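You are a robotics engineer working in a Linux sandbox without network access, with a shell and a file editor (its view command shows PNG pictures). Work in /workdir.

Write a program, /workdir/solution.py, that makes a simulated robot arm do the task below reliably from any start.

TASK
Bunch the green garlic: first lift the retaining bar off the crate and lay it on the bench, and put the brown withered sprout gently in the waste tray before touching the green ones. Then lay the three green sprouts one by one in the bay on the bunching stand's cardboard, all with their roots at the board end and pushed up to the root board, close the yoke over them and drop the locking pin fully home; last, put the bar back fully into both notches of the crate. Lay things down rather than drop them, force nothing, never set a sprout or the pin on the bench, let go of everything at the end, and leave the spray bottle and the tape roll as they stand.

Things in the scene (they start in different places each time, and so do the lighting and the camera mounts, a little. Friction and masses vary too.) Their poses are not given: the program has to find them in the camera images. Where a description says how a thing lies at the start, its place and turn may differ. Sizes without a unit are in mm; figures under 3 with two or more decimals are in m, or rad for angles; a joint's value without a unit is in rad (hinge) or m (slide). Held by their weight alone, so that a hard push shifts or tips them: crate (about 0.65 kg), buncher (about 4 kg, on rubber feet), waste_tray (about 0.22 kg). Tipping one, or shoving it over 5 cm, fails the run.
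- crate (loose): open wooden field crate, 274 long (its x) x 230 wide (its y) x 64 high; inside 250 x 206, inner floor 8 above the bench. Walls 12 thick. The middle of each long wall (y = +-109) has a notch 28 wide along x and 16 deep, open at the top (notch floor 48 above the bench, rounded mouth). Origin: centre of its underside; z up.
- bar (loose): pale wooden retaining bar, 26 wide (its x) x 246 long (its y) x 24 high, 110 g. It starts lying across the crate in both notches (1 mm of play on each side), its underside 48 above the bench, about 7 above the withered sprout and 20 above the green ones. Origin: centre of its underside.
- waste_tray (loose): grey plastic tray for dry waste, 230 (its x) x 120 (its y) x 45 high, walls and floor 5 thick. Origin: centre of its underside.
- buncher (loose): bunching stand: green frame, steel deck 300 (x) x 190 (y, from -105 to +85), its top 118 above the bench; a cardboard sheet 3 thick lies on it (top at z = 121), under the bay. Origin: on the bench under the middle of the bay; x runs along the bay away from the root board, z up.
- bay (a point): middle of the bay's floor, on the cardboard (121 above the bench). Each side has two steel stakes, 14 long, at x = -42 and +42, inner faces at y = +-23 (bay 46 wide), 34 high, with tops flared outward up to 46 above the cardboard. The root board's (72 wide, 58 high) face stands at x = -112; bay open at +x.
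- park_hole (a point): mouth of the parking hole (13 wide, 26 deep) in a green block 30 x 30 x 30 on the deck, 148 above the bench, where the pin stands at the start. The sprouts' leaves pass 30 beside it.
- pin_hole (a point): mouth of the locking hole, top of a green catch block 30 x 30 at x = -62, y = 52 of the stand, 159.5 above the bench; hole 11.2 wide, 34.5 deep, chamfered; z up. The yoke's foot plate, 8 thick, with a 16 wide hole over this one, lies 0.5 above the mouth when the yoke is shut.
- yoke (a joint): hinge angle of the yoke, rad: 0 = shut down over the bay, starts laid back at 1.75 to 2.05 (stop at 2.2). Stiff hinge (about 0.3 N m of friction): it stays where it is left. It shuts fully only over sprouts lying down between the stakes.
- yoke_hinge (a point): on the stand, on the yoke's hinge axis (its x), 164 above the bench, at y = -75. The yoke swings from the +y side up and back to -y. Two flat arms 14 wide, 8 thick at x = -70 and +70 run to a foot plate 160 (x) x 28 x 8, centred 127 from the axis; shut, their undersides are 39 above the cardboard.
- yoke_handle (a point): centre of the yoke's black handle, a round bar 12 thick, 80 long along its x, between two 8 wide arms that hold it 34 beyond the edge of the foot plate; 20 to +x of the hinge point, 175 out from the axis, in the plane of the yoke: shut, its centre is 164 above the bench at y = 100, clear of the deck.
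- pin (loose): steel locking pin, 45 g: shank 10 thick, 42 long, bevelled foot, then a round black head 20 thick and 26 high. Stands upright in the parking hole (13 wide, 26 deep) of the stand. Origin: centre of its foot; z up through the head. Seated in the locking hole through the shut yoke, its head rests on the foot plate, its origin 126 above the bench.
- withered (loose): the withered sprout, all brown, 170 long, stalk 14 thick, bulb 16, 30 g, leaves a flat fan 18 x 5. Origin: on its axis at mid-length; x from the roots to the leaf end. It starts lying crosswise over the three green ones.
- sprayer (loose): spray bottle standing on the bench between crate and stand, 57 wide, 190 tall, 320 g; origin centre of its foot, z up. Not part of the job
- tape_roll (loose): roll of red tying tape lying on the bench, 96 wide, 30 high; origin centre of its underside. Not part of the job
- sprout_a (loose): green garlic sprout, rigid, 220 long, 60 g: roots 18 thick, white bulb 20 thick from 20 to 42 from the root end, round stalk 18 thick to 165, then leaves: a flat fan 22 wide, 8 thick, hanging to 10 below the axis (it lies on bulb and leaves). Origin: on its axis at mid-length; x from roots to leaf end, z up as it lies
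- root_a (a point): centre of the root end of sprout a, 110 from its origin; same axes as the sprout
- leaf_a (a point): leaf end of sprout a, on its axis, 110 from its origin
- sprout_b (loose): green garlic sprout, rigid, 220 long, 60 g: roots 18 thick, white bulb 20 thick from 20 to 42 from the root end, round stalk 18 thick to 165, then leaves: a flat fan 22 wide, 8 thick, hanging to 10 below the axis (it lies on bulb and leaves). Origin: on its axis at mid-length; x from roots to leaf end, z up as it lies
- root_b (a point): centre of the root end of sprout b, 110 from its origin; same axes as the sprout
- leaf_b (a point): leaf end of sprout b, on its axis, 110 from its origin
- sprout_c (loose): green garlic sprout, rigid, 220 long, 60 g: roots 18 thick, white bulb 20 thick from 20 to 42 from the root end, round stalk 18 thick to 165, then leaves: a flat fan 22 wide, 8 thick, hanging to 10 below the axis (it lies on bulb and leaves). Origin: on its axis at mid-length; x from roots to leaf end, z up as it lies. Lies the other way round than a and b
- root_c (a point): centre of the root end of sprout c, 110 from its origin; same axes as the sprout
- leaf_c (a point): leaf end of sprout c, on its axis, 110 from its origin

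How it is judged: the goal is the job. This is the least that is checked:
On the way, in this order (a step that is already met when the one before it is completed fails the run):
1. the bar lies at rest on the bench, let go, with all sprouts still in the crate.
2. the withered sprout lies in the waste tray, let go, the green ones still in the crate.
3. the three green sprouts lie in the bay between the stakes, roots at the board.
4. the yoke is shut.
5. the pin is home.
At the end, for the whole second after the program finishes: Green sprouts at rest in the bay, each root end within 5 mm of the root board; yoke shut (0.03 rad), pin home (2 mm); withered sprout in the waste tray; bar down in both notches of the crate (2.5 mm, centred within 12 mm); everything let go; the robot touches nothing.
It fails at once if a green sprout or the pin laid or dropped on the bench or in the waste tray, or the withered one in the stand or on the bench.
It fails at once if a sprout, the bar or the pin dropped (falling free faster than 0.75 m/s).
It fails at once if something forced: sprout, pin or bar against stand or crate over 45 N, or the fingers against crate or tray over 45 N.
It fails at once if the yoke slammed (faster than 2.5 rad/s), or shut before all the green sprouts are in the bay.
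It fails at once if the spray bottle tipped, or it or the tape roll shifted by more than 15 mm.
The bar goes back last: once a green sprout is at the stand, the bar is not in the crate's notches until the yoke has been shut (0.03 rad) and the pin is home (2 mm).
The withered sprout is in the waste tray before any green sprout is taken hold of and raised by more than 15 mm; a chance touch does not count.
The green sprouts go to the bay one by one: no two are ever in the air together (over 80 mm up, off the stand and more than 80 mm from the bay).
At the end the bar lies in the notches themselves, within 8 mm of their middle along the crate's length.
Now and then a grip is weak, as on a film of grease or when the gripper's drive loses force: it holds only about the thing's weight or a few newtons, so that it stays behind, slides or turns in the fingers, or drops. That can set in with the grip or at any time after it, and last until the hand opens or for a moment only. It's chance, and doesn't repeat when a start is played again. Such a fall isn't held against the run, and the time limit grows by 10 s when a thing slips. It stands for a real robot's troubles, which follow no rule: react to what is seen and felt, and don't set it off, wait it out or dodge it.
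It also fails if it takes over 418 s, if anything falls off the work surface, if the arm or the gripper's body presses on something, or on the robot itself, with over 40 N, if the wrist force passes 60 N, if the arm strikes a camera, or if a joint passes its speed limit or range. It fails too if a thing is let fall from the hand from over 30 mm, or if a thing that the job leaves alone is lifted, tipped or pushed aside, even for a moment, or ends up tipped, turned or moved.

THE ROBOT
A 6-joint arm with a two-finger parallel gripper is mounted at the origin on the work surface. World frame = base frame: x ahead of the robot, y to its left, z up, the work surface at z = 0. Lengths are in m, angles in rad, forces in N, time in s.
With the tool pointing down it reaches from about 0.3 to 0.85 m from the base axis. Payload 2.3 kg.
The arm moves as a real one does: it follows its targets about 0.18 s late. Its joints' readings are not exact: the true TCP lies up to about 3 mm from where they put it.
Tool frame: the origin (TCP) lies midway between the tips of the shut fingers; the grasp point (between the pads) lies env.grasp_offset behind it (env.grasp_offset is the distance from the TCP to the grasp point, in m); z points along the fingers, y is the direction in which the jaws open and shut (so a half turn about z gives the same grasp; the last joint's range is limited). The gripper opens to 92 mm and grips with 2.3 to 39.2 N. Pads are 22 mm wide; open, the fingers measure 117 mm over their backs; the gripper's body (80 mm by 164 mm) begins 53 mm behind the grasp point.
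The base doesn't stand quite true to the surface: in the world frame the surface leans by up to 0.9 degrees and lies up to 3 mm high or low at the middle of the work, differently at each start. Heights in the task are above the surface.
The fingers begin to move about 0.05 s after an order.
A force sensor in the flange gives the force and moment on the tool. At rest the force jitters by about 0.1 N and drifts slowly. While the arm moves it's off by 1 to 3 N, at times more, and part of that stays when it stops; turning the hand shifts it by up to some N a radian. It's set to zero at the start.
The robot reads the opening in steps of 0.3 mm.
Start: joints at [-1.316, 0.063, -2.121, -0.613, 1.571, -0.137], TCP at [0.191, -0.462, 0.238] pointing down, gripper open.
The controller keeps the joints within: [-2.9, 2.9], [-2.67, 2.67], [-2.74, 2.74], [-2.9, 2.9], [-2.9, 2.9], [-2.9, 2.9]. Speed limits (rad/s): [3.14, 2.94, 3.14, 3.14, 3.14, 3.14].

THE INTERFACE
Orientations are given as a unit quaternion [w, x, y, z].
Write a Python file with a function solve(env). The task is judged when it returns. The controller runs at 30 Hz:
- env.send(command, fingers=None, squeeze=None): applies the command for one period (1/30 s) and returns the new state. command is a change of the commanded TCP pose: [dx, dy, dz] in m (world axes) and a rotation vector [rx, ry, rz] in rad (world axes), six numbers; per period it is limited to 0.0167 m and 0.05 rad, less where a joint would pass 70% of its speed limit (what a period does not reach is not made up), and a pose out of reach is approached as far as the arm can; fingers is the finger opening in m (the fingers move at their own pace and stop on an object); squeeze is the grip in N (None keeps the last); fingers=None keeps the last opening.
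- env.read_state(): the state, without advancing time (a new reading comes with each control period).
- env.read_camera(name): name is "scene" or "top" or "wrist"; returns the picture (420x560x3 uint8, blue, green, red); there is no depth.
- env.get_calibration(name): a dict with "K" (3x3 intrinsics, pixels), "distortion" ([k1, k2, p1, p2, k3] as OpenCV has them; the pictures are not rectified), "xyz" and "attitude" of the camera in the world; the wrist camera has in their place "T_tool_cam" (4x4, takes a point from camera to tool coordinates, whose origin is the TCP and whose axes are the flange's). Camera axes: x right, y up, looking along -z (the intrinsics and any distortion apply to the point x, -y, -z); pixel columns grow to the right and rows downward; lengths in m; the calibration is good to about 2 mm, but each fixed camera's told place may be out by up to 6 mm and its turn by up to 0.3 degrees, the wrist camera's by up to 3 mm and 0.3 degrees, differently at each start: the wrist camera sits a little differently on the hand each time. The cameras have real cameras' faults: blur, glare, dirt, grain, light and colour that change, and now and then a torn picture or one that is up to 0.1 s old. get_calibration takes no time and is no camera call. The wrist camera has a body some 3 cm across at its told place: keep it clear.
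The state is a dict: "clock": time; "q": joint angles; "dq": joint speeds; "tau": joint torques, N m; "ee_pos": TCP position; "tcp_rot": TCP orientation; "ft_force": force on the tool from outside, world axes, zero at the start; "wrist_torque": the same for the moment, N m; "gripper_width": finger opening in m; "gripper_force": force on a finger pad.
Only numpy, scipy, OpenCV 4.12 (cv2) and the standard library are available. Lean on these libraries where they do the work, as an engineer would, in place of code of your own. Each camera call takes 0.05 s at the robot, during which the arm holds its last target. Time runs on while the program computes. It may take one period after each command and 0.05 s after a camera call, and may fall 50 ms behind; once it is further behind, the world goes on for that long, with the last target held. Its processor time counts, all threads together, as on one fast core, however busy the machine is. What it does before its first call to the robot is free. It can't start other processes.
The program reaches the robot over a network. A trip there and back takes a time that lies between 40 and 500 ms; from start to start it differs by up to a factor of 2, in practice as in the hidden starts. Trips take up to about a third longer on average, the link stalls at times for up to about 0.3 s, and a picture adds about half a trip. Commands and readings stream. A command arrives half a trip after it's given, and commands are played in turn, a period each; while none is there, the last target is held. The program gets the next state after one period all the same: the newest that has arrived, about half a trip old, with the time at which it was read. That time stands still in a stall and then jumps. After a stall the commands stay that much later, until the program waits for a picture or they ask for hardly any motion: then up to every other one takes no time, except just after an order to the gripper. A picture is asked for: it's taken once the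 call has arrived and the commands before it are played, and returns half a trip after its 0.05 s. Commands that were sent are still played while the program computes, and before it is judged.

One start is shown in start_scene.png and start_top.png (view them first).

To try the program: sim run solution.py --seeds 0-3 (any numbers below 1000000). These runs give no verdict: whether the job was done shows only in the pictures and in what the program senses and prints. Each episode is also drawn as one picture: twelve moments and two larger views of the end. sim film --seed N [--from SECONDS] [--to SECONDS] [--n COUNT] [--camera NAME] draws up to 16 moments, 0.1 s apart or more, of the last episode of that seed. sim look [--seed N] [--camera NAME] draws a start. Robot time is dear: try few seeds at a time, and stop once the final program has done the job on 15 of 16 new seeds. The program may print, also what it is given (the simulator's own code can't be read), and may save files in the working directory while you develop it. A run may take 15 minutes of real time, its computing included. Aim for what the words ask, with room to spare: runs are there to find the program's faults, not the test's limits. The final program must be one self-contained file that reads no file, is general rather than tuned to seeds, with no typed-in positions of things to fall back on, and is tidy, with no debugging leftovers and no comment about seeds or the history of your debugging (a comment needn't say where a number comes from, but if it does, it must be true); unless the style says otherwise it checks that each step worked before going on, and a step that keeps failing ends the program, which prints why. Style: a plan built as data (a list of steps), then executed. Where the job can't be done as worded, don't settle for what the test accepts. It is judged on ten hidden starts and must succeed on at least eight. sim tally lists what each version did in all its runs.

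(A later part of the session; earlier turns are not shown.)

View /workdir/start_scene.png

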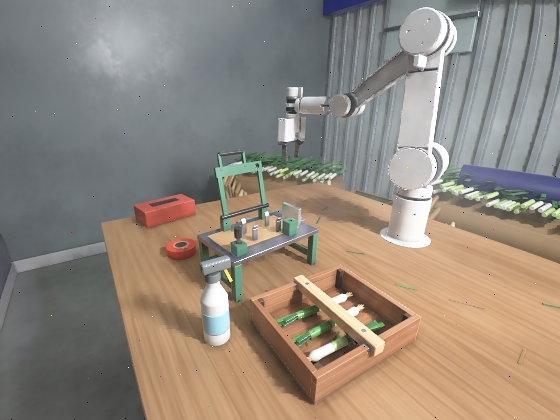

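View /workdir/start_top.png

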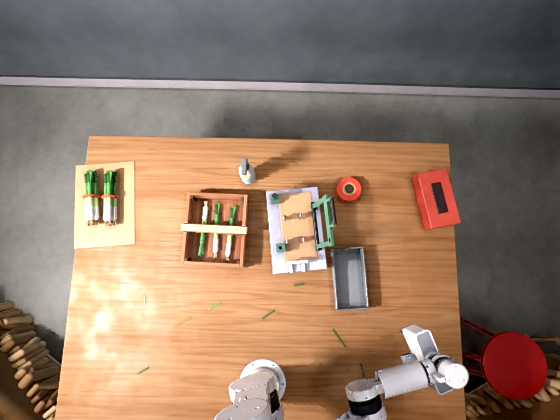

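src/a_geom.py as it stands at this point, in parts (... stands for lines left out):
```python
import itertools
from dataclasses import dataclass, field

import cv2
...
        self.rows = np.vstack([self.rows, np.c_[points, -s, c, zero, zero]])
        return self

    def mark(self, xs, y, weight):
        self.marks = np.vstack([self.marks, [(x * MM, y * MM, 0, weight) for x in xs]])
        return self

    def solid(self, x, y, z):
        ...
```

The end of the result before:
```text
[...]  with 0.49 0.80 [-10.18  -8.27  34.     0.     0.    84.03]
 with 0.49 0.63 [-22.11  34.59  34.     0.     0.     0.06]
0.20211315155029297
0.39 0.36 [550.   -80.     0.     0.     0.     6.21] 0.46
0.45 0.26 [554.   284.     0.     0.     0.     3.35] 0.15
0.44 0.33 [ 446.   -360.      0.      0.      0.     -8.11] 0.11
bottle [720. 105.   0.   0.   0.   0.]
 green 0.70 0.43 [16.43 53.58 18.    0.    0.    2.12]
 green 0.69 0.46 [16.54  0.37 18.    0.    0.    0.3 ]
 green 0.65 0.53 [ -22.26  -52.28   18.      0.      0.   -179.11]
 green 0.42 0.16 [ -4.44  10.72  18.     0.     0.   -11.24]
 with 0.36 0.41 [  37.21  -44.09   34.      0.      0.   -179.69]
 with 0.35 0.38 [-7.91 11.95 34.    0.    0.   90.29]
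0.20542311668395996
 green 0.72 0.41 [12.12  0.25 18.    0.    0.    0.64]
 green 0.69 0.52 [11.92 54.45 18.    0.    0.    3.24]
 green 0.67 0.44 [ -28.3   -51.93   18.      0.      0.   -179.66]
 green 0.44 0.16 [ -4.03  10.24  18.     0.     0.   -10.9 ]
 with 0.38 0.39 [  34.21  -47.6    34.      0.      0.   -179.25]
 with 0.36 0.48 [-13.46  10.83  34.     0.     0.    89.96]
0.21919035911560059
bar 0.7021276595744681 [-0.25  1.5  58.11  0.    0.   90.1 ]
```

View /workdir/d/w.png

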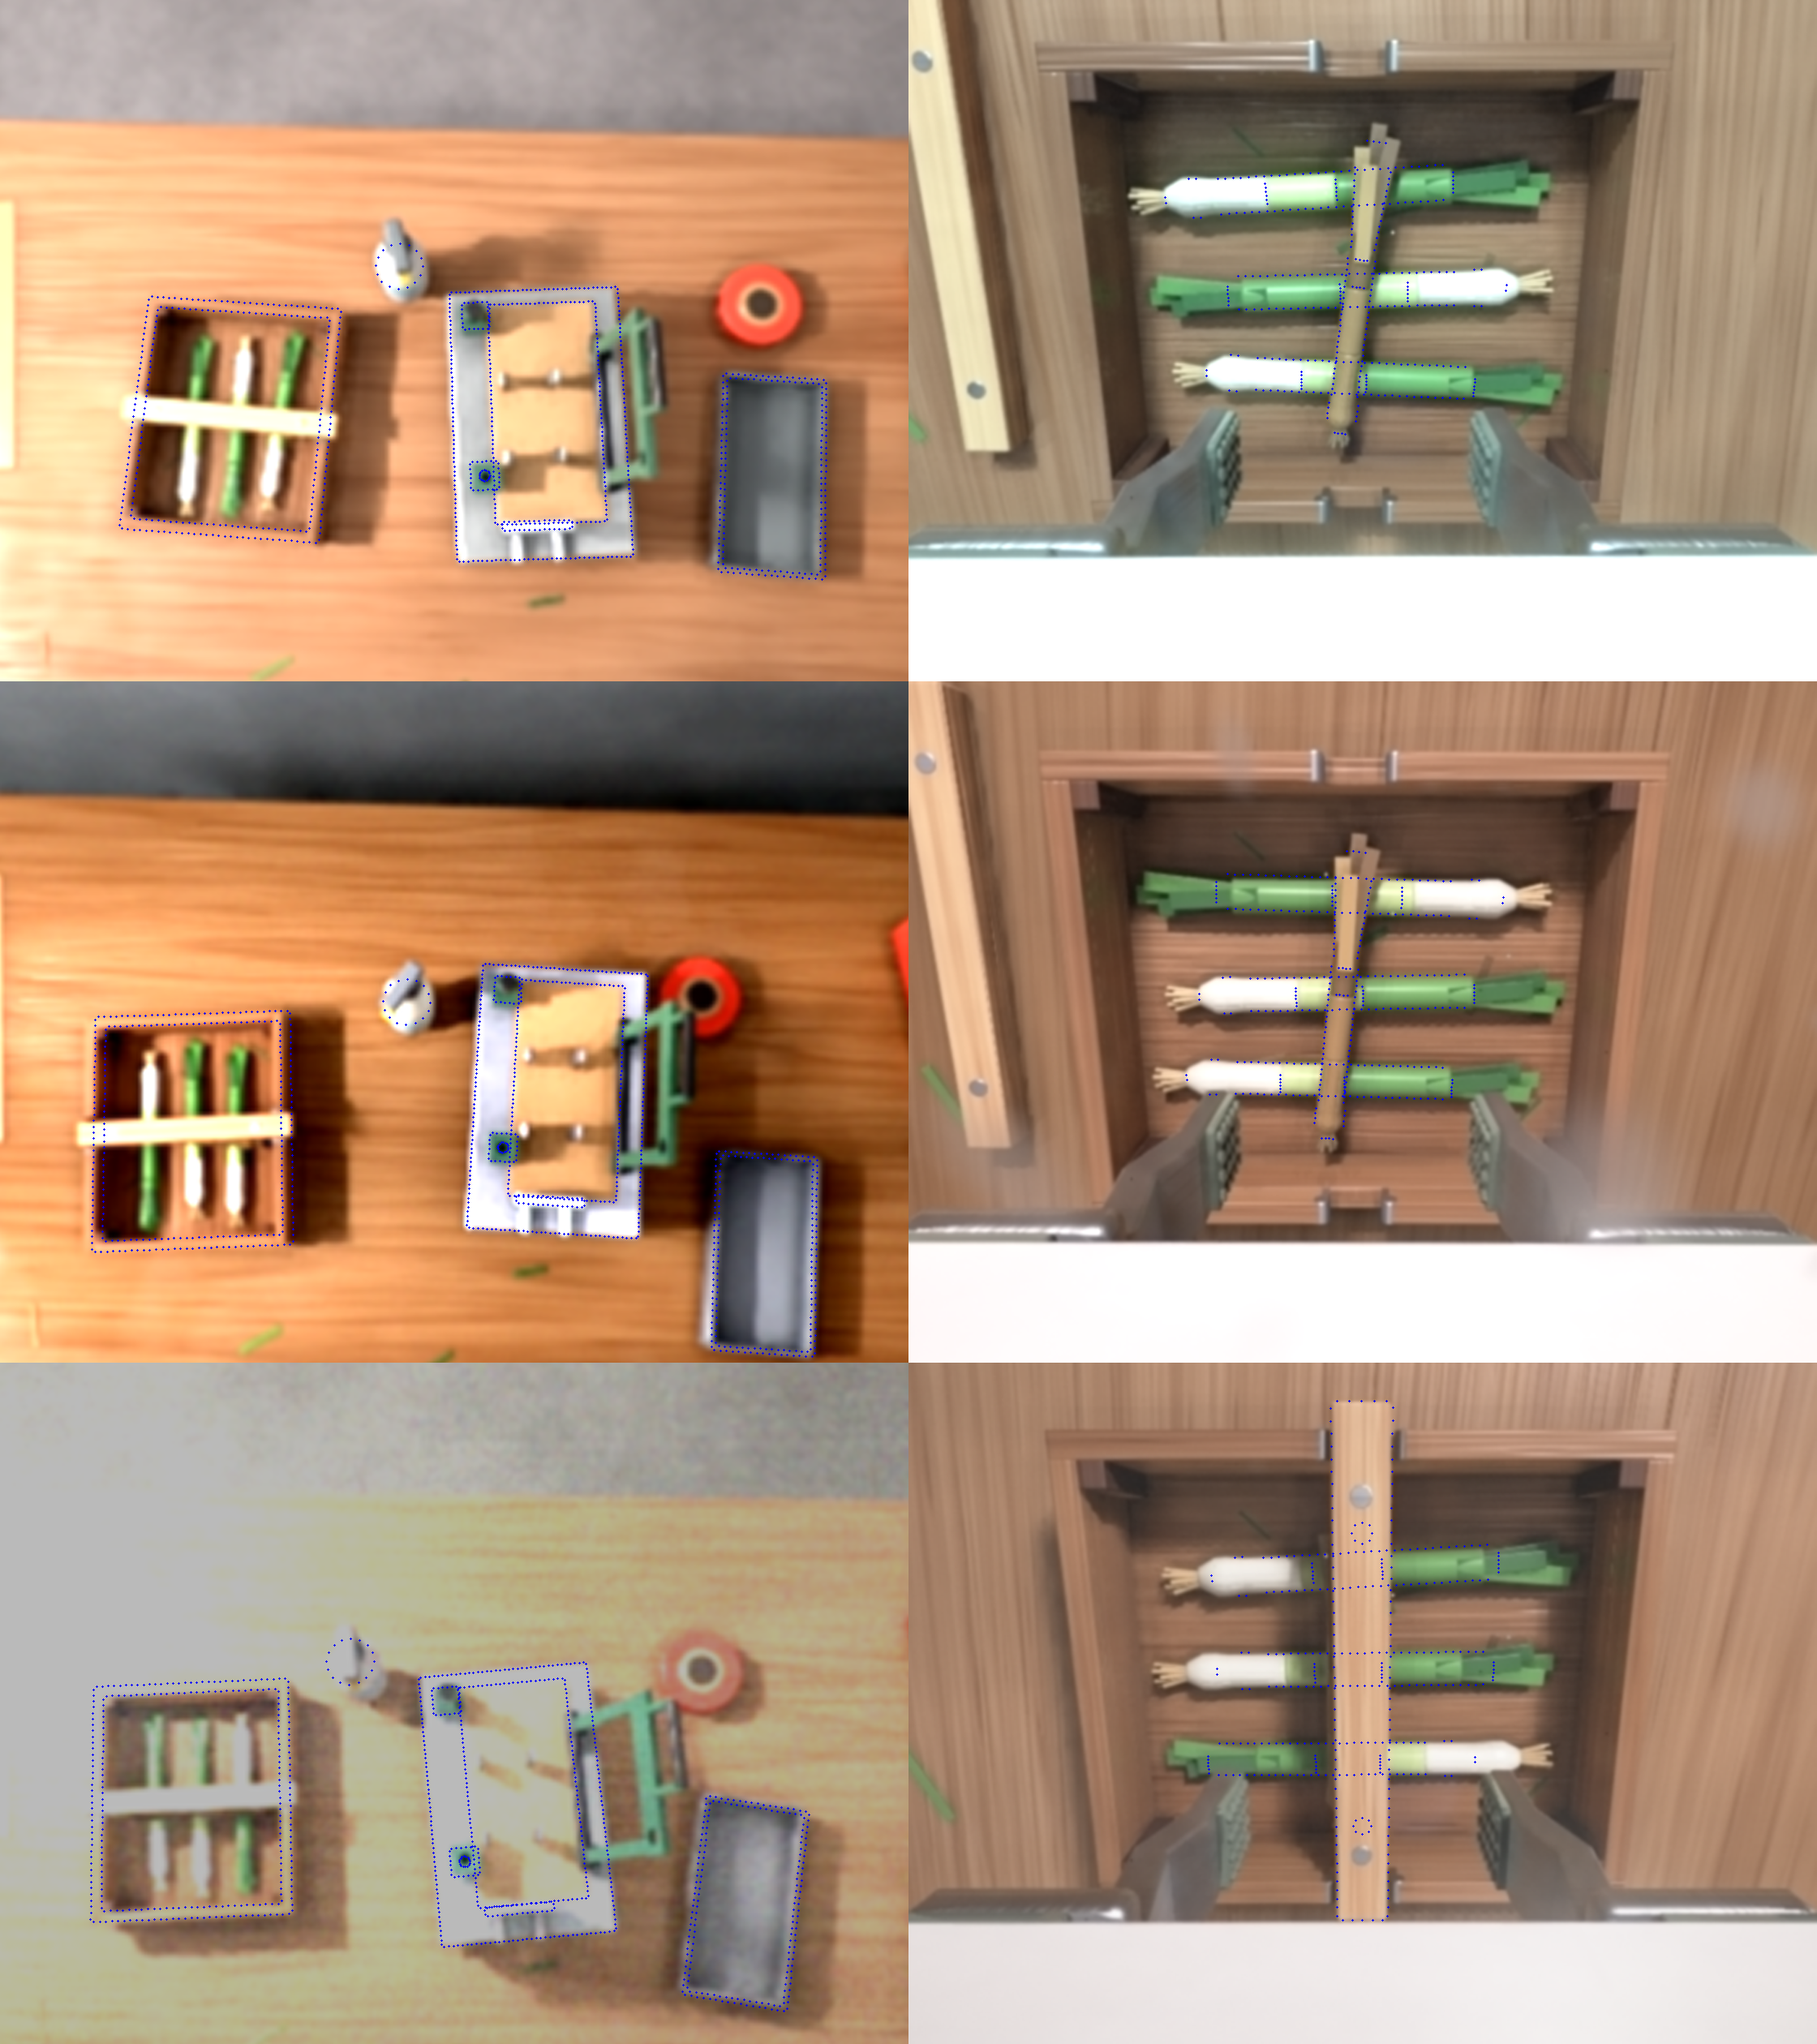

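```bash
cd /workdir; python3 - <<'E'
s=open('src/a_geom.py').read()
s=s.replace('''    def mark(self, xs, y, weight):
        self.marks = np.vstack([self.marks, [(x * MM, y * MM, 0, weight) for x in xs]])
''','''    def mark(self, xs, y, z, weight):
        self.marks = np.vstack([self.marks, [(x * MM, y * MM, z * MM, weight) for x in xs]])
''')
open('src/a_geom.py','w').write(s)
s=open('src/b_models.py').read()
s=s.replace("(118, z))\n","(118, z))\n        s.mark((x - 10, x + 10), y, z, 8).mark((x - 40, x + 40), y, z, -4)\n")
s=s.replace("    s.circle(PIN_HOLE, 5.6)\n","    s.circle(PIN_HOLE, 5.6).mark((-70, 70), HINGE[1] - 15, PIN_HOLE[2], 8)\n")
s=s.replace("0, 1.5)","0, 0, 1.5)").replace("0, -1.5)","0, 0, -1.5)").replace("15, -0.5)","15, 0, -0.5)")
s=s.replace("circle((-70, 0, 12)","circle((-85, 0, 12)").replace("circle((70, 0, 12)","circle((85, 0, 12)")
s=s.replace('''def bar_shape''','''def crate_shape(with_bar):
    s = open_box(274, 230, 64, 12, CRATE_FLOOR)
    s.rows = s.rows[(np.abs(s.rows[:, 0]) > 20 * MM)]
    s.spacing = 3
    for x, y in itertools.product((-16.5, 16.5), (-115, 103)):
        s.line((x, y + 1, 64), (x, y + 11, 64))
    return s.rectangle((-13, 13), (-123, 123), 72) if with_bar else s


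def bar_shape''')
s=s.replace("CRATE = open_box(274, 230, 64, 12, CRATE_FLOOR)","CRATE = crate_shape(with_bar=False)\nBARRED_CRATE = crate_shape(with_bar=True)")
a=s.index("    squeeze: float"); 
s=s[:a]+'''    squeeze: float      # N
    bands: tuple        # the x at which its colour changes, from end to end


BAR = Rod("bar", bar_shape(), 26, 12, 0, 7, 30, (-123, -89, -81, 81, 89, 123))
WITHERED = Rod("withered sprout", withered_shape(), 14, 8, -8, 4.5, 18, (-85, -71, 10, 24, 70, 85))
GREEN = Rod("green sprout", green_shape(), 18, 10, -7, 5, 22, (-110, -92, -38, -2, 58, 110))
'''
open('src/b_models.py','w').write(s)
s=open('src/c_vision.py').read()
s=s.replace('''    heights = np.round(points[:, 2] / (3 * step)) * 3 * step
''','''    heights, mark_heights = (np.round(p[:, 2] / (3 * step)) * 3 * step for p in (points, shape.marks))
''').replace("{0.0, *heights}","{*heights, *mark_heights}")
s=s.replace("green = np.clip((flats[0.0][..., 3] - 0.14) / 0.12, 0, 1)","green = {z: np.clip((flats[z][..., 3] - 0.12) / 0.12, 0, 1) for z in set(mark_heights)}")
s=s.replace('''for point, weight in zip(cell(shape.marks[:, :3]), shape.marks[:, 3]):
            total += float(weight) * window(green, point)''','''for point, z, weight in zip(cell(shape.marks[:, :3]), mark_heights, shape.marks[:, 3]):
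            total += float(weight) * window(green[z], point)''')
s+='''

def slide(thing, rod, view, span):
    """Shift a rod along its axis, by up to `span` mm, until its bands of colour lie right."""
    xs = np.arange(rod.bands[0] - 12.0, rod.bands[-1] + 12.0)
    lines = [np.c_[xs, y + 0 * xs, rod.width / 2.5 + 0 * xs] * MM for y in (-2.5, 0, 2.5)]
    points = apply(thing.pose, np.array(lines))
    seen = view.sees(points[1])
    if seen.sum() < 30:
        return
    colours = view.sample(view.project(points)).mean(0)[seen] * (1, 0.5, 0.5, 2)

    def spread(offset):
        band = np.digitize(xs[seen] - offset, rod.bands)
        return sum(np.abs(colours[band == k] - np.median(colours[band == k], axis=0)).sum()
                   for k in np.unique(band))

    thing.pose = thing.at(x=min(np.arange(-span, span + 0.5), key=spread))


def refine(thing, rod, views, others=(), tilted=False):
    """Fit a rod that has been roughly found; returns the share of its edges that agree."""
    if tilted:
        fit(thing, views, (3, 6, 25, 0, 0.2, 0.08), others, reaches=(10, 8, 6, 4, 3))
    else:
        fit(thing, views, (2, 4, 0, 0, 0, 0.04), others, reaches=(5, 3))
    slide(thing, rod, views[0], 20)
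    return fit(thing, views, (1.5, 2, 5 * tilted, 0, 0.05 * tilted, 0.02), others, reaches=(3, 2))
'''
open('src/c_vision.py','w').write(s)
E
cat > src/d_robot.py <<'E'

# ---------------------------------------------------------------- the arm

RATE = 30
DOWN = turn("x", np.pi)         # the tool pointing down, its x along the parent frame's x
HALF_TURN = turn("z", np.pi)
WIDE_OPEN = 92 * MM
WRIST_OFFSET = 0.069            # the tool lies this far beside the plane of the arm
WRIST_RANGE = 2.83              # of the last joint, less a reserve
LEAD = 1.5 * MM                 # how far the target may run ahead of the arm when feeling its way
BUMP = 25.0                     # a force (N) that no free move should meet


def base_angle(T):
    x, y = apply(T, (0, 0, -0.22))[:2]
    return np.arctan2(y, x) - np.arcsin(WRIST_OFFSET / max(np.hypot(x, y), 0.1))


def wrist_angle(T):
    """The last joint's angle for a tool pose that points roughly down."""
    return wrap(base_angle(T) - yaw_of(T))


def reachable(T):
    return abs(wrist_angle(T)) < WRIST_RANGE and 0.28 < np.hypot(*T[:2, 3]) < 0.83


def lifted(T, mm):
    return shift(z=mm) @ T


def backed(T, height):
    """A tool pose drawn back along the fingers, up to a world height."""
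    return T @ pose(min(0.0, (height - T[2, 3]) / T[2, 2]) * UP)


class Line:
    """The straight way between two tool poses, turning the way the wrist's range allows."""

    def __init__(self, start, goal):
        ends = []
        for T in (start, goal):
            yaw = base_angle(T) - wrist_angle(T)
            tilt = Rotation.from_matrix((turn("z", -yaw) @ T @ DOWN)[:3, :3]).as_rotvec()
            ends.append(np.r_[T[:3, 3], yaw, tilt])
        self.start, self.change = ends[0], ends[1] - ends[0]
        self.length, self.angle = np.linalg.norm(self.change[:3]), np.linalg.norm(self.change[3:])

    def at(self, share):
        v = self.start + share * self.change
        return pose(v[:3], v[3] * UP) @ pose(rotvec=v[4:]) @ DOWN


def timing(duration):
    """Progress from 0 to 1, a value a period, with a soft start and stop."""
    ramp = np.hanning(int(min(0.55, 0.15 + duration) * RATE) + 2)[1:-1]
    progress = np.cumsum(np.convolve(np.ones(int(duration * RATE) + 1), ramp))
    return progress / progress[-1]


class Robot:
    def __init__(self, env):
        self.env = env
        self.cameras = {name: Camera(env.get_calibration(name)) for name in ("top", "wrist")}
        self.state = env.read_state()
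        self.history = [self.state]
        self.target = self.pose
        self.held_width = None      # the opening at which the fingers hold a thing, if they do

    @property
    def pose(self):
        return quat_pose(self.state["ee_pos"], self.state["tcp_rot"])

    @property
    def width(self):
        return self.state["gripper_width"]

    @property
    def force(self):
        return self.recent("ft_force", 3).mean(0)

    @property
    def behind(self):
        return self.target[:3, 3] - self.state["ee_pos"]

    def recent(self, key, count):
        return np.array([state[key] for state in self.history[-count:]])

    def step(self, target=None, **gripper):
        """One control period."""
        target = self.target if target is None else target
        spin = Rotation.from_matrix(target[:3, :3] @ self.target[:3, :3].T).as_rotvec()
        self.state = self.env.send(np.r_[target[:3, 3] - self.target[:3, 3], spin], **gripper)
        self.target = target
        if self.state["clock"] > self.history[-1]["clock"]:
            self.history = self.history[-30:] + [self.state]
        if self.held_width is not None and self.width < self.held_width / 2:
            self.held_width = None
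            raise Failed("it slipped out of the fingers")

    def wait(self, seconds):
        for _ in range(round(seconds * RATE)):
            self.step()

    def follow(self, targets):
        """Send poses, one a period; back off if the hand runs into something."""
        calm = self.force
        for target in targets:
            self.step(target)
            if np.linalg.norm(self.force - calm) > BUMP:
                before = self.history[-min(6, len(self.history))]
                back = Line(self.target, quat_pose(before["ee_pos"], before["tcp_rot"]))
                for share in timing(max(back.length / 0.25, back.angle)):
                    self.step(back.at(share))
                raise Failed("the hand ran into something")

    def move(self, goal, speed=0.25):
        line = Line(self.target, goal)
        if line.length > 0.01 * MM or line.angle > 1e-4:
            self.follow(map(line.at, timing(max(line.length / speed, line.angle / 1.1))))

    def settle(self, patience=2.5):
        """Wait until the arm stands at its target; returns whether it got there."""
        for _ in range(round(patience * RATE)):
            self.step()
            still = np.ptp(self.recent("q", 5), axis=0).max() < 0.001
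            if still and np.linalg.norm(self.behind) < 0.4 * MM:
                return True
        return False

    def go(self, goal, speed=0.25):
        """Move and come to rest, making up for any part of the way that was not played."""
        self.move(goal, speed)
        if not self.settle():
            self.target = self.pose
            self.move(goal, min(speed, 0.05))
            self.settle()

    def feel(self, direction, distance, limit=4.0):
        """Creep up to `distance` mm along a direction until the force against it passes `limit`.
        Returns whether it did; the arm then stays in light touch."""
        start, calm = self.target, self.recent("ft_force", 6).mean(0)
        gone, waited = 0.0, 0
        while waited < 0.7 * RATE:
            if gone < distance * MM and self.behind @ direction < LEAD:
                gone, waited = min(gone + 0.2 * MM, distance * MM), 0
            elif gone >= distance * MM and self.behind @ direction < 0.2 * MM:
                waited += 4
            else:
                waited += 0.4
            self.step(pose(gone * direction) @ start)
            if (calm - self.force) @ direction > limit:
                self.step(pose(-max(self.behind @ direction, 0) * direction) @ self.target)
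                self.wait(0.5)
                return True
        return False

    def fingers(self, opening):
        """Move the fingers to an opening, and wait for them."""
        self.held_width = None
        self.step(fingers=opening, squeeze=10.0)
        for _ in range(round(1.5 * RATE)):
            self.step()
            if abs(self.width - opening) < MM:
                break

    def close(self, width, squeeze):
        """Take hold of something `width` mm thick; a grip that feels weak is taken again."""
        opening = self.width
        for _ in range(3):
            self.step(fingers=0.0, squeeze=squeeze)
            for count in range(2 * RATE):
                self.step()
                firm = self.recent("gripper_force", 5).min() > 0.7 * squeeze
                if firm or self.width < width * MM / 2:
                    break
            if abs(self.width / MM - width) > 4:
                raise Failed(f"the fingers closed to {self.width / MM:.0f} mm, not {width} mm")
            if firm:
                self.held_width = self.width
                return
            self.fingers(opening)
        raise Failed("the grip stays weak")

    def look(self, name="wrist", shots=1):
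        """A view, with the arm at rest."""
        picture = np.median([self.env.read_camera(name) for _ in range(shots)], axis=0)
        self.step()
        if name == "wrist":
            return View(self.cameras[name], picture, self.pose, self.width)
        return View(self.cameras[name], picture)


def box_skin(x, y, z, spacing=11):
    """Points (m) on the faces of a box given in mm."""
    axes = [np.linspace(a, b, int(np.ceil((b - a) / spacing)) + 1) for a, b in (x, y, z)]
    points = np.array(list(itertools.product(*axes)))
    return points[np.isin(points[:, 0], x) | np.isin(points[:, 1], y) | np.isin(points[:, 2], z)] * MM


HAND = np.vstack([box_skin((-40, 40), (-82, 82), (-172, -64.5)),      # body
                  box_skin((40, 86), (-18, 18), (-185, -130)),        # camera
                  box_skin((-35, 35), (-35, 35), (-285, -172))])      # wrist
FOREARM = box_skin((-255, 0), (-45, 45), (-42, 42), spacing=15)       # from the wrist to the base


def arm_points(T, opening):
    """World points on the hand and on the link that carries it."""
    fingers = [box_skin(*np.round(np.array(box).T / MM, 3)) for box in finger_shape(opening).boxes]
    return np.vstack([apply(T, np.vstack([HAND, *fingers])),
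                      apply(pose(apply(T, (0, 0, -0.22)), base_angle(T) * UP), FOREARM)])


def clearance(points, things, enough=30 * MM):
    """The least distance from the points to the things, counted up to `enough`."""
    least = enough
    for thing in things:
        inside = apply(np.linalg.inv(thing.pose), points)
        corners = np.reshape(thing.shape.boxes, (-1, 3))
        near = ((inside > corners.min(0) - enough) & (inside < corners.max(0) + enough)).all(1)
        if near.any():
            least = min(least, thing.shape.distance(inside[near]).min())
    return least
E
cat > src/e_job.py <<'E'

# ---------------------------------------------------------------- the job's state and skills

ALL_ROUND = np.arange(-np.pi, np.pi, 0.05)
HALF_ROUND = np.arange(-np.pi / 2, np.pi / 2, 0.05)
QUARTER = turn("z", np.pi / 2)
FLAT = (5, 5, 0, 0, 0, 0.02)        # freedom of a thing that can only have slid
TRAVEL_HEIGHTS = (0.12, 0.17, 0.235, 0.30, 0.39)
HOVER = 50                          # mm above a thing's place, from where the way is straight down


def require(condition, complaint):
    if not condition:
        raise Failed(complaint)


class Job:
    """The robot, and what is known about the things."""

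    def __init__(self, env):
        self.robot = Robot(env)
        self.stand = self.yoke = self.crate = self.tray = self.bottle = None
        self.yoke_angle = 1.9
        self.bar = None         # where it lies, while it is out of the crate
        self.bay = []           # the green sprouts laid so far
        self.held = None        # (shape, pose in the tool frame)
        self.astray = None      # a world point near which the present step's thing was lost
        self.placed = None      # the pose at which the present step's thing was let go

    @property
    def obstacles(self):
        return [t for t in (self.stand, self.yoke, self.crate, self.tray, self.bottle, self.bar) if t]

    def hinge(self, angle):
        return self.stand.at(*HINGE) @ turn("x", angle)

    def room(self, T, opening, ignore=()):
        """The hand's clearance from the bench and the things."""
        points = arm_points(T, opening)
        floor = apply(np.linalg.inv(self.crate.pose), points)[:, 2].min() + 6 * MM
        return min(floor if floor < 5 * MM else 1.0,
                   clearance(points, [t for t in self.obstacles if t not in ignore]))

    def route(self, start, goal, opening):
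        """The lowest clear way up, across and down to a pose, or None."""
        wanted = min(12 * MM, *(self.room(T, opening) - 2 * MM for T in (start, goal)))
        load = self.held and apply(self.held[1], box_skin(*np.array(self.held[0].boxes[0]).T / MM))

        def clear(a, b, across):
            line = Line(a, b)
            for share in np.linspace(0, 1, int(max(line.length / 0.02, line.angle / 0.15)) + 2):
                T = line.at(share)
                if self.room(T, opening) < wanted:
                    return False
                if across and self.held and clearance(apply(T, load), self.obstacles) < 20 * MM:
                    return False
            return True

        lowest = max(start[2, 3], goal[2, 3])
        for height in (lowest, *(h for h in TRAVEL_HEIGHTS if h > lowest)):
            up, over = backed(start, height), backed(goal, height)
            if clear(up, over, True) and clear(over, goal, False):
                return [up, over, goal]
        return None

    def travel(self, goal, opening=None):
        """Go to a pose by a clear way, setting the fingers' opening on the way."""
        robot = self.robot
        way = self.route(robot.target, goal, max(robot.width, opening or 0))
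        require(way and reachable(goal), "there is no clear way for the hand")
        robot.move(way[0])
        if opening is not None:
            robot.step(fingers=opening, squeeze=10.0)
        robot.move(way[1])
        robot.go(goal)
        if opening is not None:
            robot.fingers(opening)

    def view_from(self, T):
        self.travel(T if reachable(T) else T @ HALF_TURN, WIDE_OPEN)
        return self.robot.look()

    def touch(self, T, reserve=5):
        """Press the shut fingertips on a level surface expected at `T`: how much higher it is (mm)."""
        self.travel(lifted(T, 30), 0.0)
        self.robot.go(lifted(T, reserve), 0.05)
        touched = self.robot.feel(-UP, 2 * reserve)
        higher = (self.robot.pose[2, 3] - T[2, 3]) / MM
        self.robot.move(lifted(T, 30), 0.1)
        require(touched, "the fingertips felt nothing where a surface should be")
        return higher

    def grips(self, rod, thing):
        """Ways to take a rod that leave the hand room, best first, as tool poses in its frame."""
        opening = (rod.width + 14) * MM
        leans = (0,) if rod is BAR else (0, 0.25, -0.25, 0.5, -0.5)
        options = []
        for along, lean, flip in itertools.product((0, 18, -18, 36, -36), leans, (0, np.pi)):
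            grip = shift(rod.balance + along) @ turn("x", lean) @ shift(z=-rod.depth)
            options.append((abs(along) / 30 + 2 * abs(lean), grip @ turn("z", flip) @ DOWN))
        for cost, grip in sorted(options, key=lambda option: option[0]):
            T = thing.pose @ grip
            way = (T, lifted(T, HOVER / 2), lifted(T, HOVER))
            if reachable(T) and all(self.room(P, opening, [thing]) > 2 * MM for P in way):
                yield cost, grip

    def pick(self, rod, thing, grip):
        """Take a rod and lift it clear."""
        robot, T = self.robot, thing.pose @ grip
        self.travel(lifted(T, HOVER), (rod.width + 14) * MM)
        robot.go(lifted(T, 4), 0.07)
        robot.feel(-UP, 4)
        robot.close(rod.width, rod.squeeze)
        if thing is self.bar:
            self.bar = None
        # A rod is round or lies flat, so its roll in the hand is taken as none.
        along = local(thing.pose, T[:3, 3])[0]
        flip = HALF_TURN if grip[0, 0] < 0 else np.eye(4)
        self.held = rod.shape, np.linalg.inv(shift(along, 0, -rod.depth) @ flip @ DOWN)
        robot.move(lifted(T, HOVER), 0.1)

    def check_hold(self, rod):
        """See how the rod lies in the fingers, and go on from that."""
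        view = self.robot.look()
        expected = view.carrier @ self.held[1]
        thing = Thing(rod.shape, expected)
        slide(thing, rod, view, 12)
        agree = fit(thing, [view], (2, 1.5, 1, 0, 0.1, 0.005), reaches=(6, 4, 3, 2))
        moved = np.linalg.inv(expected) @ thing.pose
        require(agree > 0.3 and abs(moved[2, 0]) < 0.15, f"the {rod.name} has turned in the fingers")
        self.held = rod.shape, self.held[1] @ shift(moved[0, 3] / MM)

    def tool_for(self, place):
        """The tool pose that holds the thing in the hand at `place`."""
        return place @ np.linalg.inv(self.held[1])

    def lower(self, place, reserve=5, limit=4.0):
        """From above, bring the held thing down until it rests; how much too high it is (mm)."""
        T = self.tool_for(place)
        self.robot.go(lifted(T, reserve), 0.06)
        self.robot.feel(-UP, reserve + 4, limit)
        return (self.robot.pose[2, 3] - T[2, 3]) / MM

    def release(self, gap=8):
        """Open the fingers by `gap` mm and lift them away."""
        robot = self.robot
        self.placed = robot.pose @ self.held[1]
        self.held, self.astray = None, self.placed[:3, 3]
        robot.fingers(robot.width + gap * MM)
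        robot.wait(0.2)
        robot.move(lifted(robot.target, HOVER), 0.1)

    def look_for(self, rod, known=()):
        """Find a rod that has gone astray, however it lies, from two places high above."""
        centre = np.r_[self.astray[:2], self.crate.pose[2, 3]]
        above = pose(centre * min(1.0, 0.7 / np.hypot(*centre[:2]))) @ shift(-20, 0, 395)
        views = [self.view_from(above @ shift(*side) @ DOWN) for side in ((30, 50), (-30, -50))]
        others = [t for t in (self.stand, self.yoke, self.tray, self.crate) if t]
        found = []
        for height in (rod.height + 4, 50, CARDBOARD + 18):
            plane = pose(centre) @ shift(z=height)
            for score, thing in search(views[0], rod.shape, plane, (0.15, 0.2), ALL_ROUND, 3 * MM, count=6):
                agree = refine(thing, rod, views, others, tilted=True)
                if not any(np.linalg.norm(local(t.pose, thing.pose[:3, 3])[1:]) < 9 for t in known):
                    found.append((score + agree, agree, thing))
        _, agree, thing = max(found, key=lambda entry: entry[0], default=(0, 0, None))
        require(agree > 0.4, f"the {rod.name} cannot be found")
        return thing

    def look_at(self, rod, place, span=(0.02, 0.02), yaws=np.arange(-0.3, 0.31, 0.03), view=None):
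        """Find a rod that should be lying at about `place`."""
        if view is None:
            along = place if abs(wrist_angle(place @ DOWN)) < np.pi / 2 else place @ HALF_TURN
            view = self.view_from(along @ shift(-15, 0, 185) @ DOWN)
        found = [(score + refine(thing, rod, [view]), thing)
                 for score, thing in search(view, rod.shape, place, span, yaws, 1.5 * MM, count=2)]
        merit, thing = max(found, key=lambda entry: entry[0])
        require(merit > 0.75, f"the {rod.name} is not where it should be")
        return thing

    def greens_in_crate(self, view=None):
        view = view or self.view_from(self.crate.at(-15, 0, 205) @ DOWN)
        found = search(view, GREEN.shape, self.crate.at(z=CRATE_FLOOR + GREEN.height),
                       (0.06, 0.095), ALL_ROUND, 2 * MM, count=3)
        return [thing for score, thing in found if score > 0.6 and refine(thing, GREEN, [view]) > 0.35]

    def recover(self):
        """After a failure: set down whatever is still in the hand, and get the hand clear."""
        robot = self.robot
        if self.held:
            self.astray = robot.pose[:3, 3]
        if self.held and robot.held_width:
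            try:
                robot.settle()
                robot.step(squeeze=5.0)
                robot.feel(-UP, 250)
            except Failed:
                pass
        self.held = None
        robot.fingers(min(robot.width + 10 * MM, WIDE_OPEN))
        robot.go(lifted(robot.target, HOVER), 0.1)
E
cat > src/f_steps.py <<'E'

# ---------------------------------------------------------------- the steps

def survey(job):
    """Find the large things roughly, in the overhead picture."""
    top = job.robot.look("top", shots=3)
    found = []
    for shape, yaws in ((STAND, ALL_ROUND), (BARRED_CRATE, HALF_ROUND), (TRAY, HALF_ROUND)):
        (_, thing), = search(top, shape, shift(x=560), (0.26, 0.5), yaws, 4 * MM, found)
        fit(thing, [top], (8, 8, 0, 0, 0, 0.05), found, reaches=(2.5, 2))
        found.append(thing)
    job.stand, job.crate, job.tray = found
    between = pose((job.stand.pose[:3, 3] + job.crate.pose[:3, 3]) / 2)
    job.bottle = find_bottle(top, between, (0.3, 0.15), found)
    job.yoke = Thing(YOKE, job.hinge(job.yoke_angle))
    job.robot.go(backed(job.robot.target, TRAVEL_HEIGHTS[-1]))
    job.robot.wait(0.5)
    job.robot.target = job.robot.pose


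def close_in(thing, view, freedom, others=()):
    """Correct a rough pose by a search of the neighbourhood, then by a fit."""
    (_, near), = search(view, thing.shape, thing.pose, (0.03, 0.03), np.arange(-0.1, 0.11, 0.02), 2 * MM)
    thing.pose = near.pose
    return fit(thing, [view], freedom, others)


def measure_yoke(job, views, angles):
    """The yoke's angle, from the best of several first guesses."""
    tries = []
    for angle in angles:
        yoke = Thing(YOKE, job.hinge(angle))
        tries.append((fit(yoke, views, (0, 0, 0, 0.08, 0, 0), reaches=(8, 4, 2)), yoke))
    agree, job.yoke = max(tries, key=lambda entry: entry[0])
    require(agree > 0.3, "the yoke cannot be made out")
    hinged = np.linalg.inv(job.hinge(0)) @ job.yoke.pose
    job.yoke_angle = np.arctan2(hinged[2, 1], hinged[1, 1])


def measure_stand(job):
    """The tray, the stand and its yoke; looking with the hand turned also calibrates its camera."""
    stand = job.stand
    over_tray = job.view_from(job.tray.at(-20, 0, 395) @ DOWN)
    require(close_in(job.tray, over_tray, FLAT, [stand, job.yoke]) > 0.3, "the tray cannot be made out")
    views = [job.view_from(stand.at(0, 10, 395) @ turn("z", -np.pi / 2) @ DOWN)]
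    close_in(stand, views[0], FLAT)
    views += [job.view_from(stand.at(x, 30, 275) @ turn("z", yaw) @ DOWN)
              for x, yaw in ((-50, 0), (20, 0), (20, np.pi / 2))]
    agree = fit(stand, views, (5, 5, 3, 0.003, 0.003, 0.02), reaches=(8, 6, 4, 2.5, 2), calibrate=True)
    require(agree > 0.5, "the stand cannot be made out")
    measure_yoke(job, views[:3], np.arange(1.7, 2.21, 0.05))
    stand.pose = lifted(stand.pose, job.touch(stand.at(0, 15, CARDBOARD) @ DOWN, reserve=6))
    job.yoke.pose = job.hinge(job.yoke_angle)
    job.tray.pose = on_bench(job, job.tray.pose)


def on_bench(job, T):
    """A pose laid flat on the plane on which the stand rests."""
    relative = np.linalg.inv(job.stand.pose) @ T
    return job.stand.pose @ pose(relative[:3, 3] * (1, 1, 0), yaw_of(relative) * UP)


def measure_crate(job):
    crate = job.crate
    crate.pose = on_bench(job, crate.pose)
    views = [job.view_from(crate.at(-20, 0, 255) @ DOWN)]
    close_in(crate, views[0], FLAT)
    views.append(job.view_from(crate.at(0, 0, 220) @ QUARTER @ DOWN))
    require(fit(crate, views, (3, 3, 4, 0.002, 0.002, 0.02)) > 0.4, "the crate cannot be made out")
    job.seated_bar = job.look_at(BAR, notches(job), view=views[1])
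    top = job.seated_bar.at(z=BAR.height) @ DOWN
    higher = job.touch(top, reserve=6)
    crate.shape, crate.pose = CRATE, lifted(crate.pose, higher)
    job.seated_bar.pose = lifted(job.seated_bar.pose, higher)


def notches(job):
    """The pose of the bar when it is seated."""
    return job.crate.at(z=NOTCH_FLOOR + BAR.height) @ QUARTER


def first(options, complaint):
    for option in options:
        return option
    raise Failed(complaint)


def take(job, rod, thing):
    """Pick up a rod whose ends may go either way."""
    options = list(itertools.islice(job.grips(rod, thing), 2))
    require(options, f"there is no room to take the {rod.name}")
    _, grip = min(options, key=lambda o: o[0] + 0.1 * abs(wrist_angle(thing.pose @ o[1])))
    job.pick(rod, thing, grip)


def easier_way_round(job, place):
    return min((place, place @ HALF_TURN), key=lambda P: abs(wrist_angle(job.tool_for(P))))


def clear_bar(job):
    take(job, BAR, job.seated_bar if job.astray is None else job.look_for(BAR))
    spots = [easier_way_round(job, job.crate.at(x, y, BAR.height) @ QUARTER)
             for x, y in itertools.product((-205, 205), (20, 70, 120, -30))]
    ends = box_skin((-123, 123), (-13, 13), (-12, 12))
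    spot = first((P for P in spots if np.hypot(*P[:2, 3]) > 0.35 and reachable(job.tool_for(P))
                  and clearance(apply(P, ends), job.obstacles) > 25 * MM),
                 "there is no free spot for the bar")
    job.travel(lifted(job.tool_for(spot), HOVER))
    job.check_hold(BAR)
    job.lower(spot, reserve=7)
    job.release(gap=14)


def bar_is_on_bench(job):
    bar = job.look_at(BAR, job.placed)
    require(local(job.crate.pose, bar.pose[:3, 3])[2] < BAR.height + 8, "the bar is not on the bench")
    job.bar = bar


def discard_withered(job):
    if job.astray is None:
        on_greens = job.crate.at(z=CRATE_FLOOR + 19 + WITHERED.width / 2) @ QUARTER
        crosswise = np.arange(-0.6, 0.61, 0.04)
        thing = job.look_at(WITHERED, on_greens, (0.04, 0.06), np.r_[crosswise, crosswise + np.pi])
    else:
        thing = job.look_for(WITHERED, job.greens_in_crate())
    take(job, WITHERED, thing)
    job.robot.go(lifted(job.robot.target, 30))
    job.check_hold(WITHERED)
    places = [easier_way_round(job, job.tray.at(x, y, TRAY_FLOOR + WITHERED.height) @ turn("x", lean))
              for x, y, lean in itertools.product((0, -12), (0, -12, 12, -22, 22), (0, 0.14, -0.14, 0.28))]

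    def merit(place):
        T = job.tool_for(place)
        way = [T, lifted(T, HOVER)] + [backed(lifted(T, HOVER), h) for h in np.arange(0.1, 0.3, 0.04)]
        gap = min(job.room(P, 24 * MM, [job.tray]) for P in way)
        return min(gap, 20 * MM) + min(job.room(T, 24 * MM), 7 * MM) - 2 * MM * abs(place[2, 1])

    place = max(places, key=merit)
    job.travel(lifted(job.tool_for(place), HOVER))
    job.lower(place, reserve=8)
    job.release()


def withered_is_in_tray(job):
    view = job.view_from(job.tray.at(-20, 0, 395) @ DOWN)
    inside = job.tray.at(z=TRAY_FLOOR + WITHERED.height)
    yaws = np.arange(-0.4, 0.41, 0.04)
    job.look_at(WITHERED, inside, (0.03, 0.04), np.r_[yaws, yaws + np.pi], view)


def turn_in_crate(job, sprout, place):
    """Lay a sprout down again in the crate, turned so that the wrist can take it from the other
    side and so bring it to `place` the right way round."""
    _, grip = first(job.grips(GREEN, sprout), "there is no room to take the green sprout")
    job.pick(GREEN, sprout, grip)
    middle = job.crate.at(z=CRATE_FLOOR + GREEN.height)
    angles = sorted(np.r_[np.arange(-0.6, 0.61, 0.05), np.pi + np.arange(-0.6, 0.61, 0.05)],
                    key=lambda angle: abs(np.sin(angle)))
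    turned = first((P for P in (middle @ turn("z", angle) for angle in angles)
                    if abs(wrist_angle(job.tool_for(P))) < WRIST_RANGE - 0.1
                    and abs(wrist_angle(job.tool_for(P) @ HALF_TURN)) < WRIST_RANGE - 0.1
                    and abs(wrap(yaw_of(P) - yaw_of(place))) > np.pi / 2),
                   "the sprout cannot be turned round")
    job.travel(lifted(job.tool_for(turned), HOVER))
    job.lower(turned)
    job.release(gap=14)
    return job.look_at(GREEN, job.placed)


def lay_green(job, side, height, lean):
    """Lay a sprout `side` mm from the bay's middle, its axis `height` mm above the cardboard.
    The hand leans away from the yoke, which also lifts a fingertip over the sprout beside it."""
    place = job.stand.at(BOARD_X + 110, side, CARDBOARD + height) @ turn("x", -lean)

    def options(sprout):
        for cost, grip in itertools.islice(job.grips(GREEN, sprout), 6):
            if reachable(place @ (HALF_TURN if grip[0, 0] < 0 else np.eye(4)) @ DOWN):
                yield cost + 0.1 * abs(wrist_angle(sprout.pose @ grip)), sprout, grip

    sprouts = job.greens_in_crate() if job.astray is None else [job.look_for(GREEN, job.bay)]
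    require(sprouts, "no green sprout is to be seen in the crate")
    choices = [option for sprout in sprouts for option in options(sprout)]
    if not choices:
        choices = list(options(turn_in_crate(job, sprouts[0], place)))
    require(choices, "no grip brings the sprout into the bay")
    _, sprout, grip = min(choices, key=lambda option: option[0])
    job.pick(GREEN, sprout, grip)

    short = place @ shift(x=5)
    job.travel(lifted(job.tool_for(short), HOVER + 10))
    job.check_hold(GREEN)
    too_high = job.lower(short, reserve=10)
    require(too_high < 12, "the sprout does not go down between the stakes")
    job.robot.go(lifted(job.robot.target, 1), 0.01)
    job.robot.feel(-job.stand.pose[:3, 0], 10)
    job.robot.move(job.stand.pose @ shift(0.4, 0, -0.7) @ np.linalg.inv(job.stand.pose) @ job.robot.target)
    job.release(gap=4)


def green_is_in_bay(job, side, height, lean):
    view = job.view_from(job.stand.at(-25, 15, 280) @ DOWN)
    place = job.stand.at(BOARD_X + 110, side, CARDBOARD + height)
    sprout = Thing(GREEN.shape, place)
    agree = refine(sprout, GREEN, [view], [job.stand])
    root, stalk = (local(job.stand.pose, sprout.at(x)[:3, 3]) for x in (-110, 45))
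    require(agree > 0.3 and max(abs(root[1]), abs(stalk[1])) < 18, "the sprout is not between the stakes")
    require(root[0] < BOARD_X + 4, "the sprout's root is not at the board")
    job.bay.append(sprout)


def shut_yoke(job):
    """Draw the handle forward between loose fingers, then press it down with the fingertips."""
    robot = job.robot

    def at_handle(angle, above):
        handle = local(job.stand.pose, apply(job.hinge(angle), np.array(HANDLE) * MM))
        return job.stand.at(*handle) @ shift(z=above) @ DOWN

    def swing(goal, above):
        start = job.yoke_angle
        robot.follow(at_handle(start + share * (goal - start), above)
                     for share in timing(abs(goal - start) / 0.45))
        robot.settle()
        job.yoke_angle, job.yoke.pose = goal, job.hinge(goal)

    if job.yoke_angle > 0.85:
        job.travel(at_handle(job.yoke_angle, 35), 50 * MM)
        robot.go(at_handle(job.yoke_angle, -11), 0.06)
        robot.fingers(17 * MM)
        swing(0.7, -11)
        robot.fingers(34 * MM)
        robot.move(at_handle(job.yoke_angle, 30), 0.1)
    job.travel(at_handle(job.yoke_angle, 30), 0.0)
    if job.yoke_angle > 0.1:
        robot.go(at_handle(job.yoke_angle, 10), 0.05)
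        swing(0.07, 6)
    else:
        robot.go(at_handle(0.1, 6), 0.05)
    robot.feel(-UP, 22, limit=7.0)
    job.yoke_angle = (local(job.stand.pose, robot.pose[:3, 3])[2] - HINGE[2] - 6) / HANDLE[1]
    job.yoke.pose = job.hinge(job.yoke_angle)
    robot.move(lifted(robot.target, 30), 0.1)


def yoke_is_shut(job):
    felt = job.yoke_angle
    view = job.view_from(job.stand.at(-10, 30, 290) @ DOWN)
    measure_yoke(job, [view], np.arange(0, 1.0, 0.08))
    require(abs(felt) < 0.015 and job.yoke_angle < 0.05, "the yoke is not down on its block")
    job.yoke_angle, job.yoke.pose = 0.0, job.hinge(0.0)


def lock_yoke(job):
    robot, stand = job.robot, job.stand
    pin = Thing(PIN, stand.at(*PARK_HOLE) @ shift(z=-26))
    view = job.view_from(pin.at(-25, 0, PIN_LENGTH + 30) @ DOWN)
    agree = fit(pin, [view], (1, 1, 0, 0.02, 0.02, 0), [stand], reaches=(8, 5, 3, 2))
    require(agree > 0.35, "the pin is not in its parking hole")
    head = local(stand.pose, pin.at(z=55)[:3, 3])
    grip = stand.at(head[0], head[1], PARK_HOLE[2] - 26 + PIN_LENGTH - 19) @ DOWN
    job.travel(lifted(grip, 30), 36 * MM)
    robot.go(grip, 0.05)
    robot.close(20, 25)
    job.held = PIN, np.linalg.inv(shift(z=PIN_LENGTH - 19) @ DOWN)
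    robot.move(lifted(grip, 35), 0.05)
    robot.move(lifted(grip, 62), 0.1)

    lock = Thing(LOCK, stand.at(*PIN_HOLE))
    robot.go(job.tool_for(lock.at(-22, 0, 22)), 0.12)
    view = robot.look(shots=2)
    pin = Thing(PIN, view.carrier @ job.held[1])
    agree = fit(pin, [view], (2, 1.5, 0.3, 0.003, 0.03, 0), reaches=(8, 5, 3, 2))
    require(agree > 0.35, "the pin has moved in the fingers")
    require(fit(lock, [view], (2, 2, 0, 0, 0, 0), [pin]) > 0.4, "the locking hole cannot be made out")
    job.held = PIN, np.linalg.inv(view.carrier) @ pin.pose

    rings = [(0.0, 0.0)] + [(r * np.cos(a), r * np.sin(a)) for r in (1.3, 2.5)
                            for a in np.arange(6) * np.pi / 3]
    robot.move(job.tool_for(lock.at(z=16)), 0.06)
    for x, y in rings:
        robot.go(job.tool_for(lock.at(x, y, 3)), 0.03)
        if not robot.feel(-UP, 12, limit=7.0):
            break
        robot.move(job.tool_for(lock.at(x, y, 3)), 0.03)
    else:
        raise Failed("the pin does not enter the hole")
    robot.feel(-UP, PIN_HOLE[2] - PIN_HOME - 9 - 1.5, limit=10.0)
    job.release(gap=12)


def pin_is_home(job):
    higher = job.touch(job.stand.at(*PIN_HOLE[:2], PIN_HOME + PIN_LENGTH) @ DOWN)
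    require(abs(higher) < 1.5, "the pin is not home")


def replace_bar(job):
    view = job.view_from(job.crate.at(0, 0, 220) @ QUARTER @ DOWN)
    require(close_in(job.crate, view, FLAT) > 0.35, "the crate cannot be made out")
    job.bar = job.look_at(BAR, job.bar.pose) if job.astray is None else job.look_for(BAR)
    take(job, BAR, job.bar)
    seat = easier_way_round(job, notches(job))
    job.travel(lifted(job.tool_for(seat), HOVER))
    job.check_hold(BAR)
    for across in (0, 2.5, -2.5, 5, -5):
        if job.lower(seat @ shift(y=across), reserve=19, limit=10.0) < 5:
            break
        job.robot.move(lifted(job.tool_for(seat @ shift(y=across)), 19), 0.05)
    job.release(gap=14)


def bar_is_seated(job):
    felt = local(notches(job), job.placed[:3, 3])[2]
    view = job.view_from(job.crate.at(0, 0, 220) @ QUARTER @ DOWN)
    fit(job.crate, [view], FLAT)
    bar = job.look_at(BAR, notches(job), view=view)
    ends = np.array([local(notches(job), bar.at(x)[:3, 3]) for x in (-109, 109)])
    require(felt < 2 and np.abs(ends[:, 1]).max() < 3, "the bar is not down in both notches")
    require(abs(ends[:, 0].mean()) < 7, "the bar is not centred")


# ---------------------------------------------------------------- the plan

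@dataclass(frozen=True)
class Step:
    name: str
    action: Callable
    check: Callable = None      # None: the action checks its own result
    arguments: dict = field(default_factory=dict)
    tries: int = 4


PLAN = [
    Step("find the stand, crate, tray and bottle", survey),
    Step("measure the stand", measure_stand, tries=2),
    Step("measure the crate", measure_crate, tries=2),
    Step("lay the bar on the bench", clear_bar, bar_is_on_bench),
    Step("put the withered sprout in the tray", discard_withered, withered_is_in_tray),
    Step("lay the first green sprout", lay_green, green_is_in_bay, dict(side=-12.5, height=10, lean=0.14)),
    Step("lay the second green sprout", lay_green, green_is_in_bay, dict(side=12.5, height=10, lean=0.2)),
    Step("lay the third green sprout", lay_green, green_is_in_bay, dict(side=0, height=23, lean=0.0)),
    Step("shut the yoke", shut_yoke, yoke_is_shut),
    Step("put the pin home", lock_yoke, pin_is_home),
    Step("put the bar back", replace_bar, bar_is_seated),
]


def run(job, step):
    """Do a step until its check passes; raises Failed when its tries are used up."""
    job.astray = job.placed = None
    for attempt in range(1, step.tries + 1):
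        try:
            step.action(job, **step.arguments)
            if step.check:
                step.check(job, **step.arguments)
            return
        except Failed as failure:
            print(f"{job.robot.state['clock']:6.1f} s  {step.name}, try {attempt}: {failure}")
            job.recover()
            if attempt == step.tries:
                raise


def solve(env):
    job = Job(env)
    for step in PLAN:
        try:
            run(job, step)
        except Failed as failure:
            print(f"Stopped: could not {step.name}: {failure}")
            return
        print(f"{job.robot.state['clock']:6.1f} s  done: {step.name}")
    print("The job is done.")
E
sed -i 's/^from dataclasses import dataclass, field/from dataclasses import dataclass, field\nfrom typing import Callable/; /^from scipy import ndimage/d' src/a_geom.py
cat > wrap2.py <<'E'

import sys as _sys
def _show(T): return np.r_[T[:3,3]*1000,Rotation.from_matrix(T[:3,:3]).as_euler('xyz',True)].round(1)
np.set_printoptions(suppress=True,linewidth=200)
_J=[]; VERB=True
def _note(*a):
    NOTES.append('%.1f '%_J[0].robot.state['clock']+' '.join(str(x) for x in a))
_ji=Job.__init__
def _i(s,env): _ji(s,env); _J[:]=[s]
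Job.__init__=_i
_names={id(v):k for k,v in dict(stand=STAND,yoke=YOKE,lock=LOCK,pin=PIN,crate=CRATE,bcrate=BARRED_CRATE,tray=TRAY,bar=BAR.shape,wit=WITHERED.shape,green=GREEN.shape).items()}
_fit=fit
def fit(thing,views,*a,**k):
    T0=thing.pose; m0=views[0].camera.mount; r=_fit(thing,views,*a,**k); who=_sys._getframe(1).f_code.co_name
    if who not in('refine',): _note('fit',who,_names[id(thing.shape)],'%.2f'%r,_show(thing.pose),'d',_show(np.linalg.inv(T0)@thing.pose),*( ['mount',_show(np.linalg.inv(m0)@views[0].camera.mount)] if k.get('calibrate') else []))
    NOTES.append((_J[0].robot.state['clock'],who,_names[id(thing.shape)],thing.pose,r))
    return r
_ref=refine
def refine(thing,rod,views,*a,**k):
    T0=thing.pose; r=_ref(thing,rod,views,*a,**k); _note('refine',_sys._getframe(1).f_code.co_name,rod.name,'%.2f'%r,_show(thing.pose),'d',_show(np.linalg.inv(T0)@thing.pose)); return r
_se=search
def search(view,shape,*a,**k):
    r=_se(view,shape,*a,**k); _note('search',_names[id(shape)],[round(float(s),2) for s,_ in r]); return r
_feel=Robot.feel
def _f(s,d,dist,limit=4.0):
    p=s.pose[:3,3]; r=_feel(s,d,dist,limit); j=_J[0]
    _note('feel',_sys._getframe(1).f_code.co_name,r,'went %.1f of %.1f'%((s.pose[:3,3]-p)@d*1000,dist),'stand',local(j.stand.pose,s.pose[:3,3]).round(1),'crate',local(j.crate.pose,s.pose[:3,3]).round(1)); return r
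Robot.feel=_f
_cl=Robot.close
def _c(s,w,q):
    _cl(s,w,q); _note('close %.1f'%(s.width*1000),'q6 %.2f est %.2f'%(s.state['q'][5],wrist_angle(s.pose)))
Robot.close=_c
E
cat > build.sh <<'E'
cd /workdir; cat src/[a-f]_*.py > solution.py; cat solution.py wrap2.py wrap.py > run.py
E
cat > notes.py <<'E'
import pickle,sys
o=pickle.load(open(sys.argv[1],'rb')); a=float(sys.argv[2]) if len(sys.argv)>2 else 0; b=float(sys.argv[3]) if len(sys.argv)>3 else 1e9
last=None
for n in o['notes']:
    if isinstance(n,str) and a<=float(n.split()[0])<=b and not('measure_yoke' in n and float(n.split()[4])<.3): print(' '.join(n.split()))
E
sed -i 's/        self.bar = None         # where it lies, while/        self.seated_bar = None  # where it lies at the start\n&/' src/e_job.py
sh build.sh; sim run run.py --seeds 0-0
```

```text
seed 0: stopped at 0.00 s: the program stopped with an error, or used up its computing time (0.0 s)
  peaks (forces smoothed over 0.04 s; joint_speed as a share of its limit): {'wrist_N': 0.0, 'joint_speed': 0.0}
  printed:
    Traceback (most recent call last):
      File "/workdir/run.py", line 268, in <module>
        PIN = pin_shape()
      File "/workdir/run.py", line 252, in pin_shape
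        s.circle((0, 0, 0, 1.5), 5).solid((-3.5, 3.5), (-3.5, 3.5), (0, 42))
        ~~~~~~~~^^^^^^^^^^^^^^^^^^^
      File "/workdir/run.py", line 91, in circle
        points = (np.array(centre) + radius * np.c_[c, s, zero]) * MM
                  ~~~~~~~~~~~~~~~~~^~~~~~~~~~~~~~~~~~~~~~~~~~~~
    ValueError: operands could not be broadcast together with shapes (4,) (16,3) 
1 run
```

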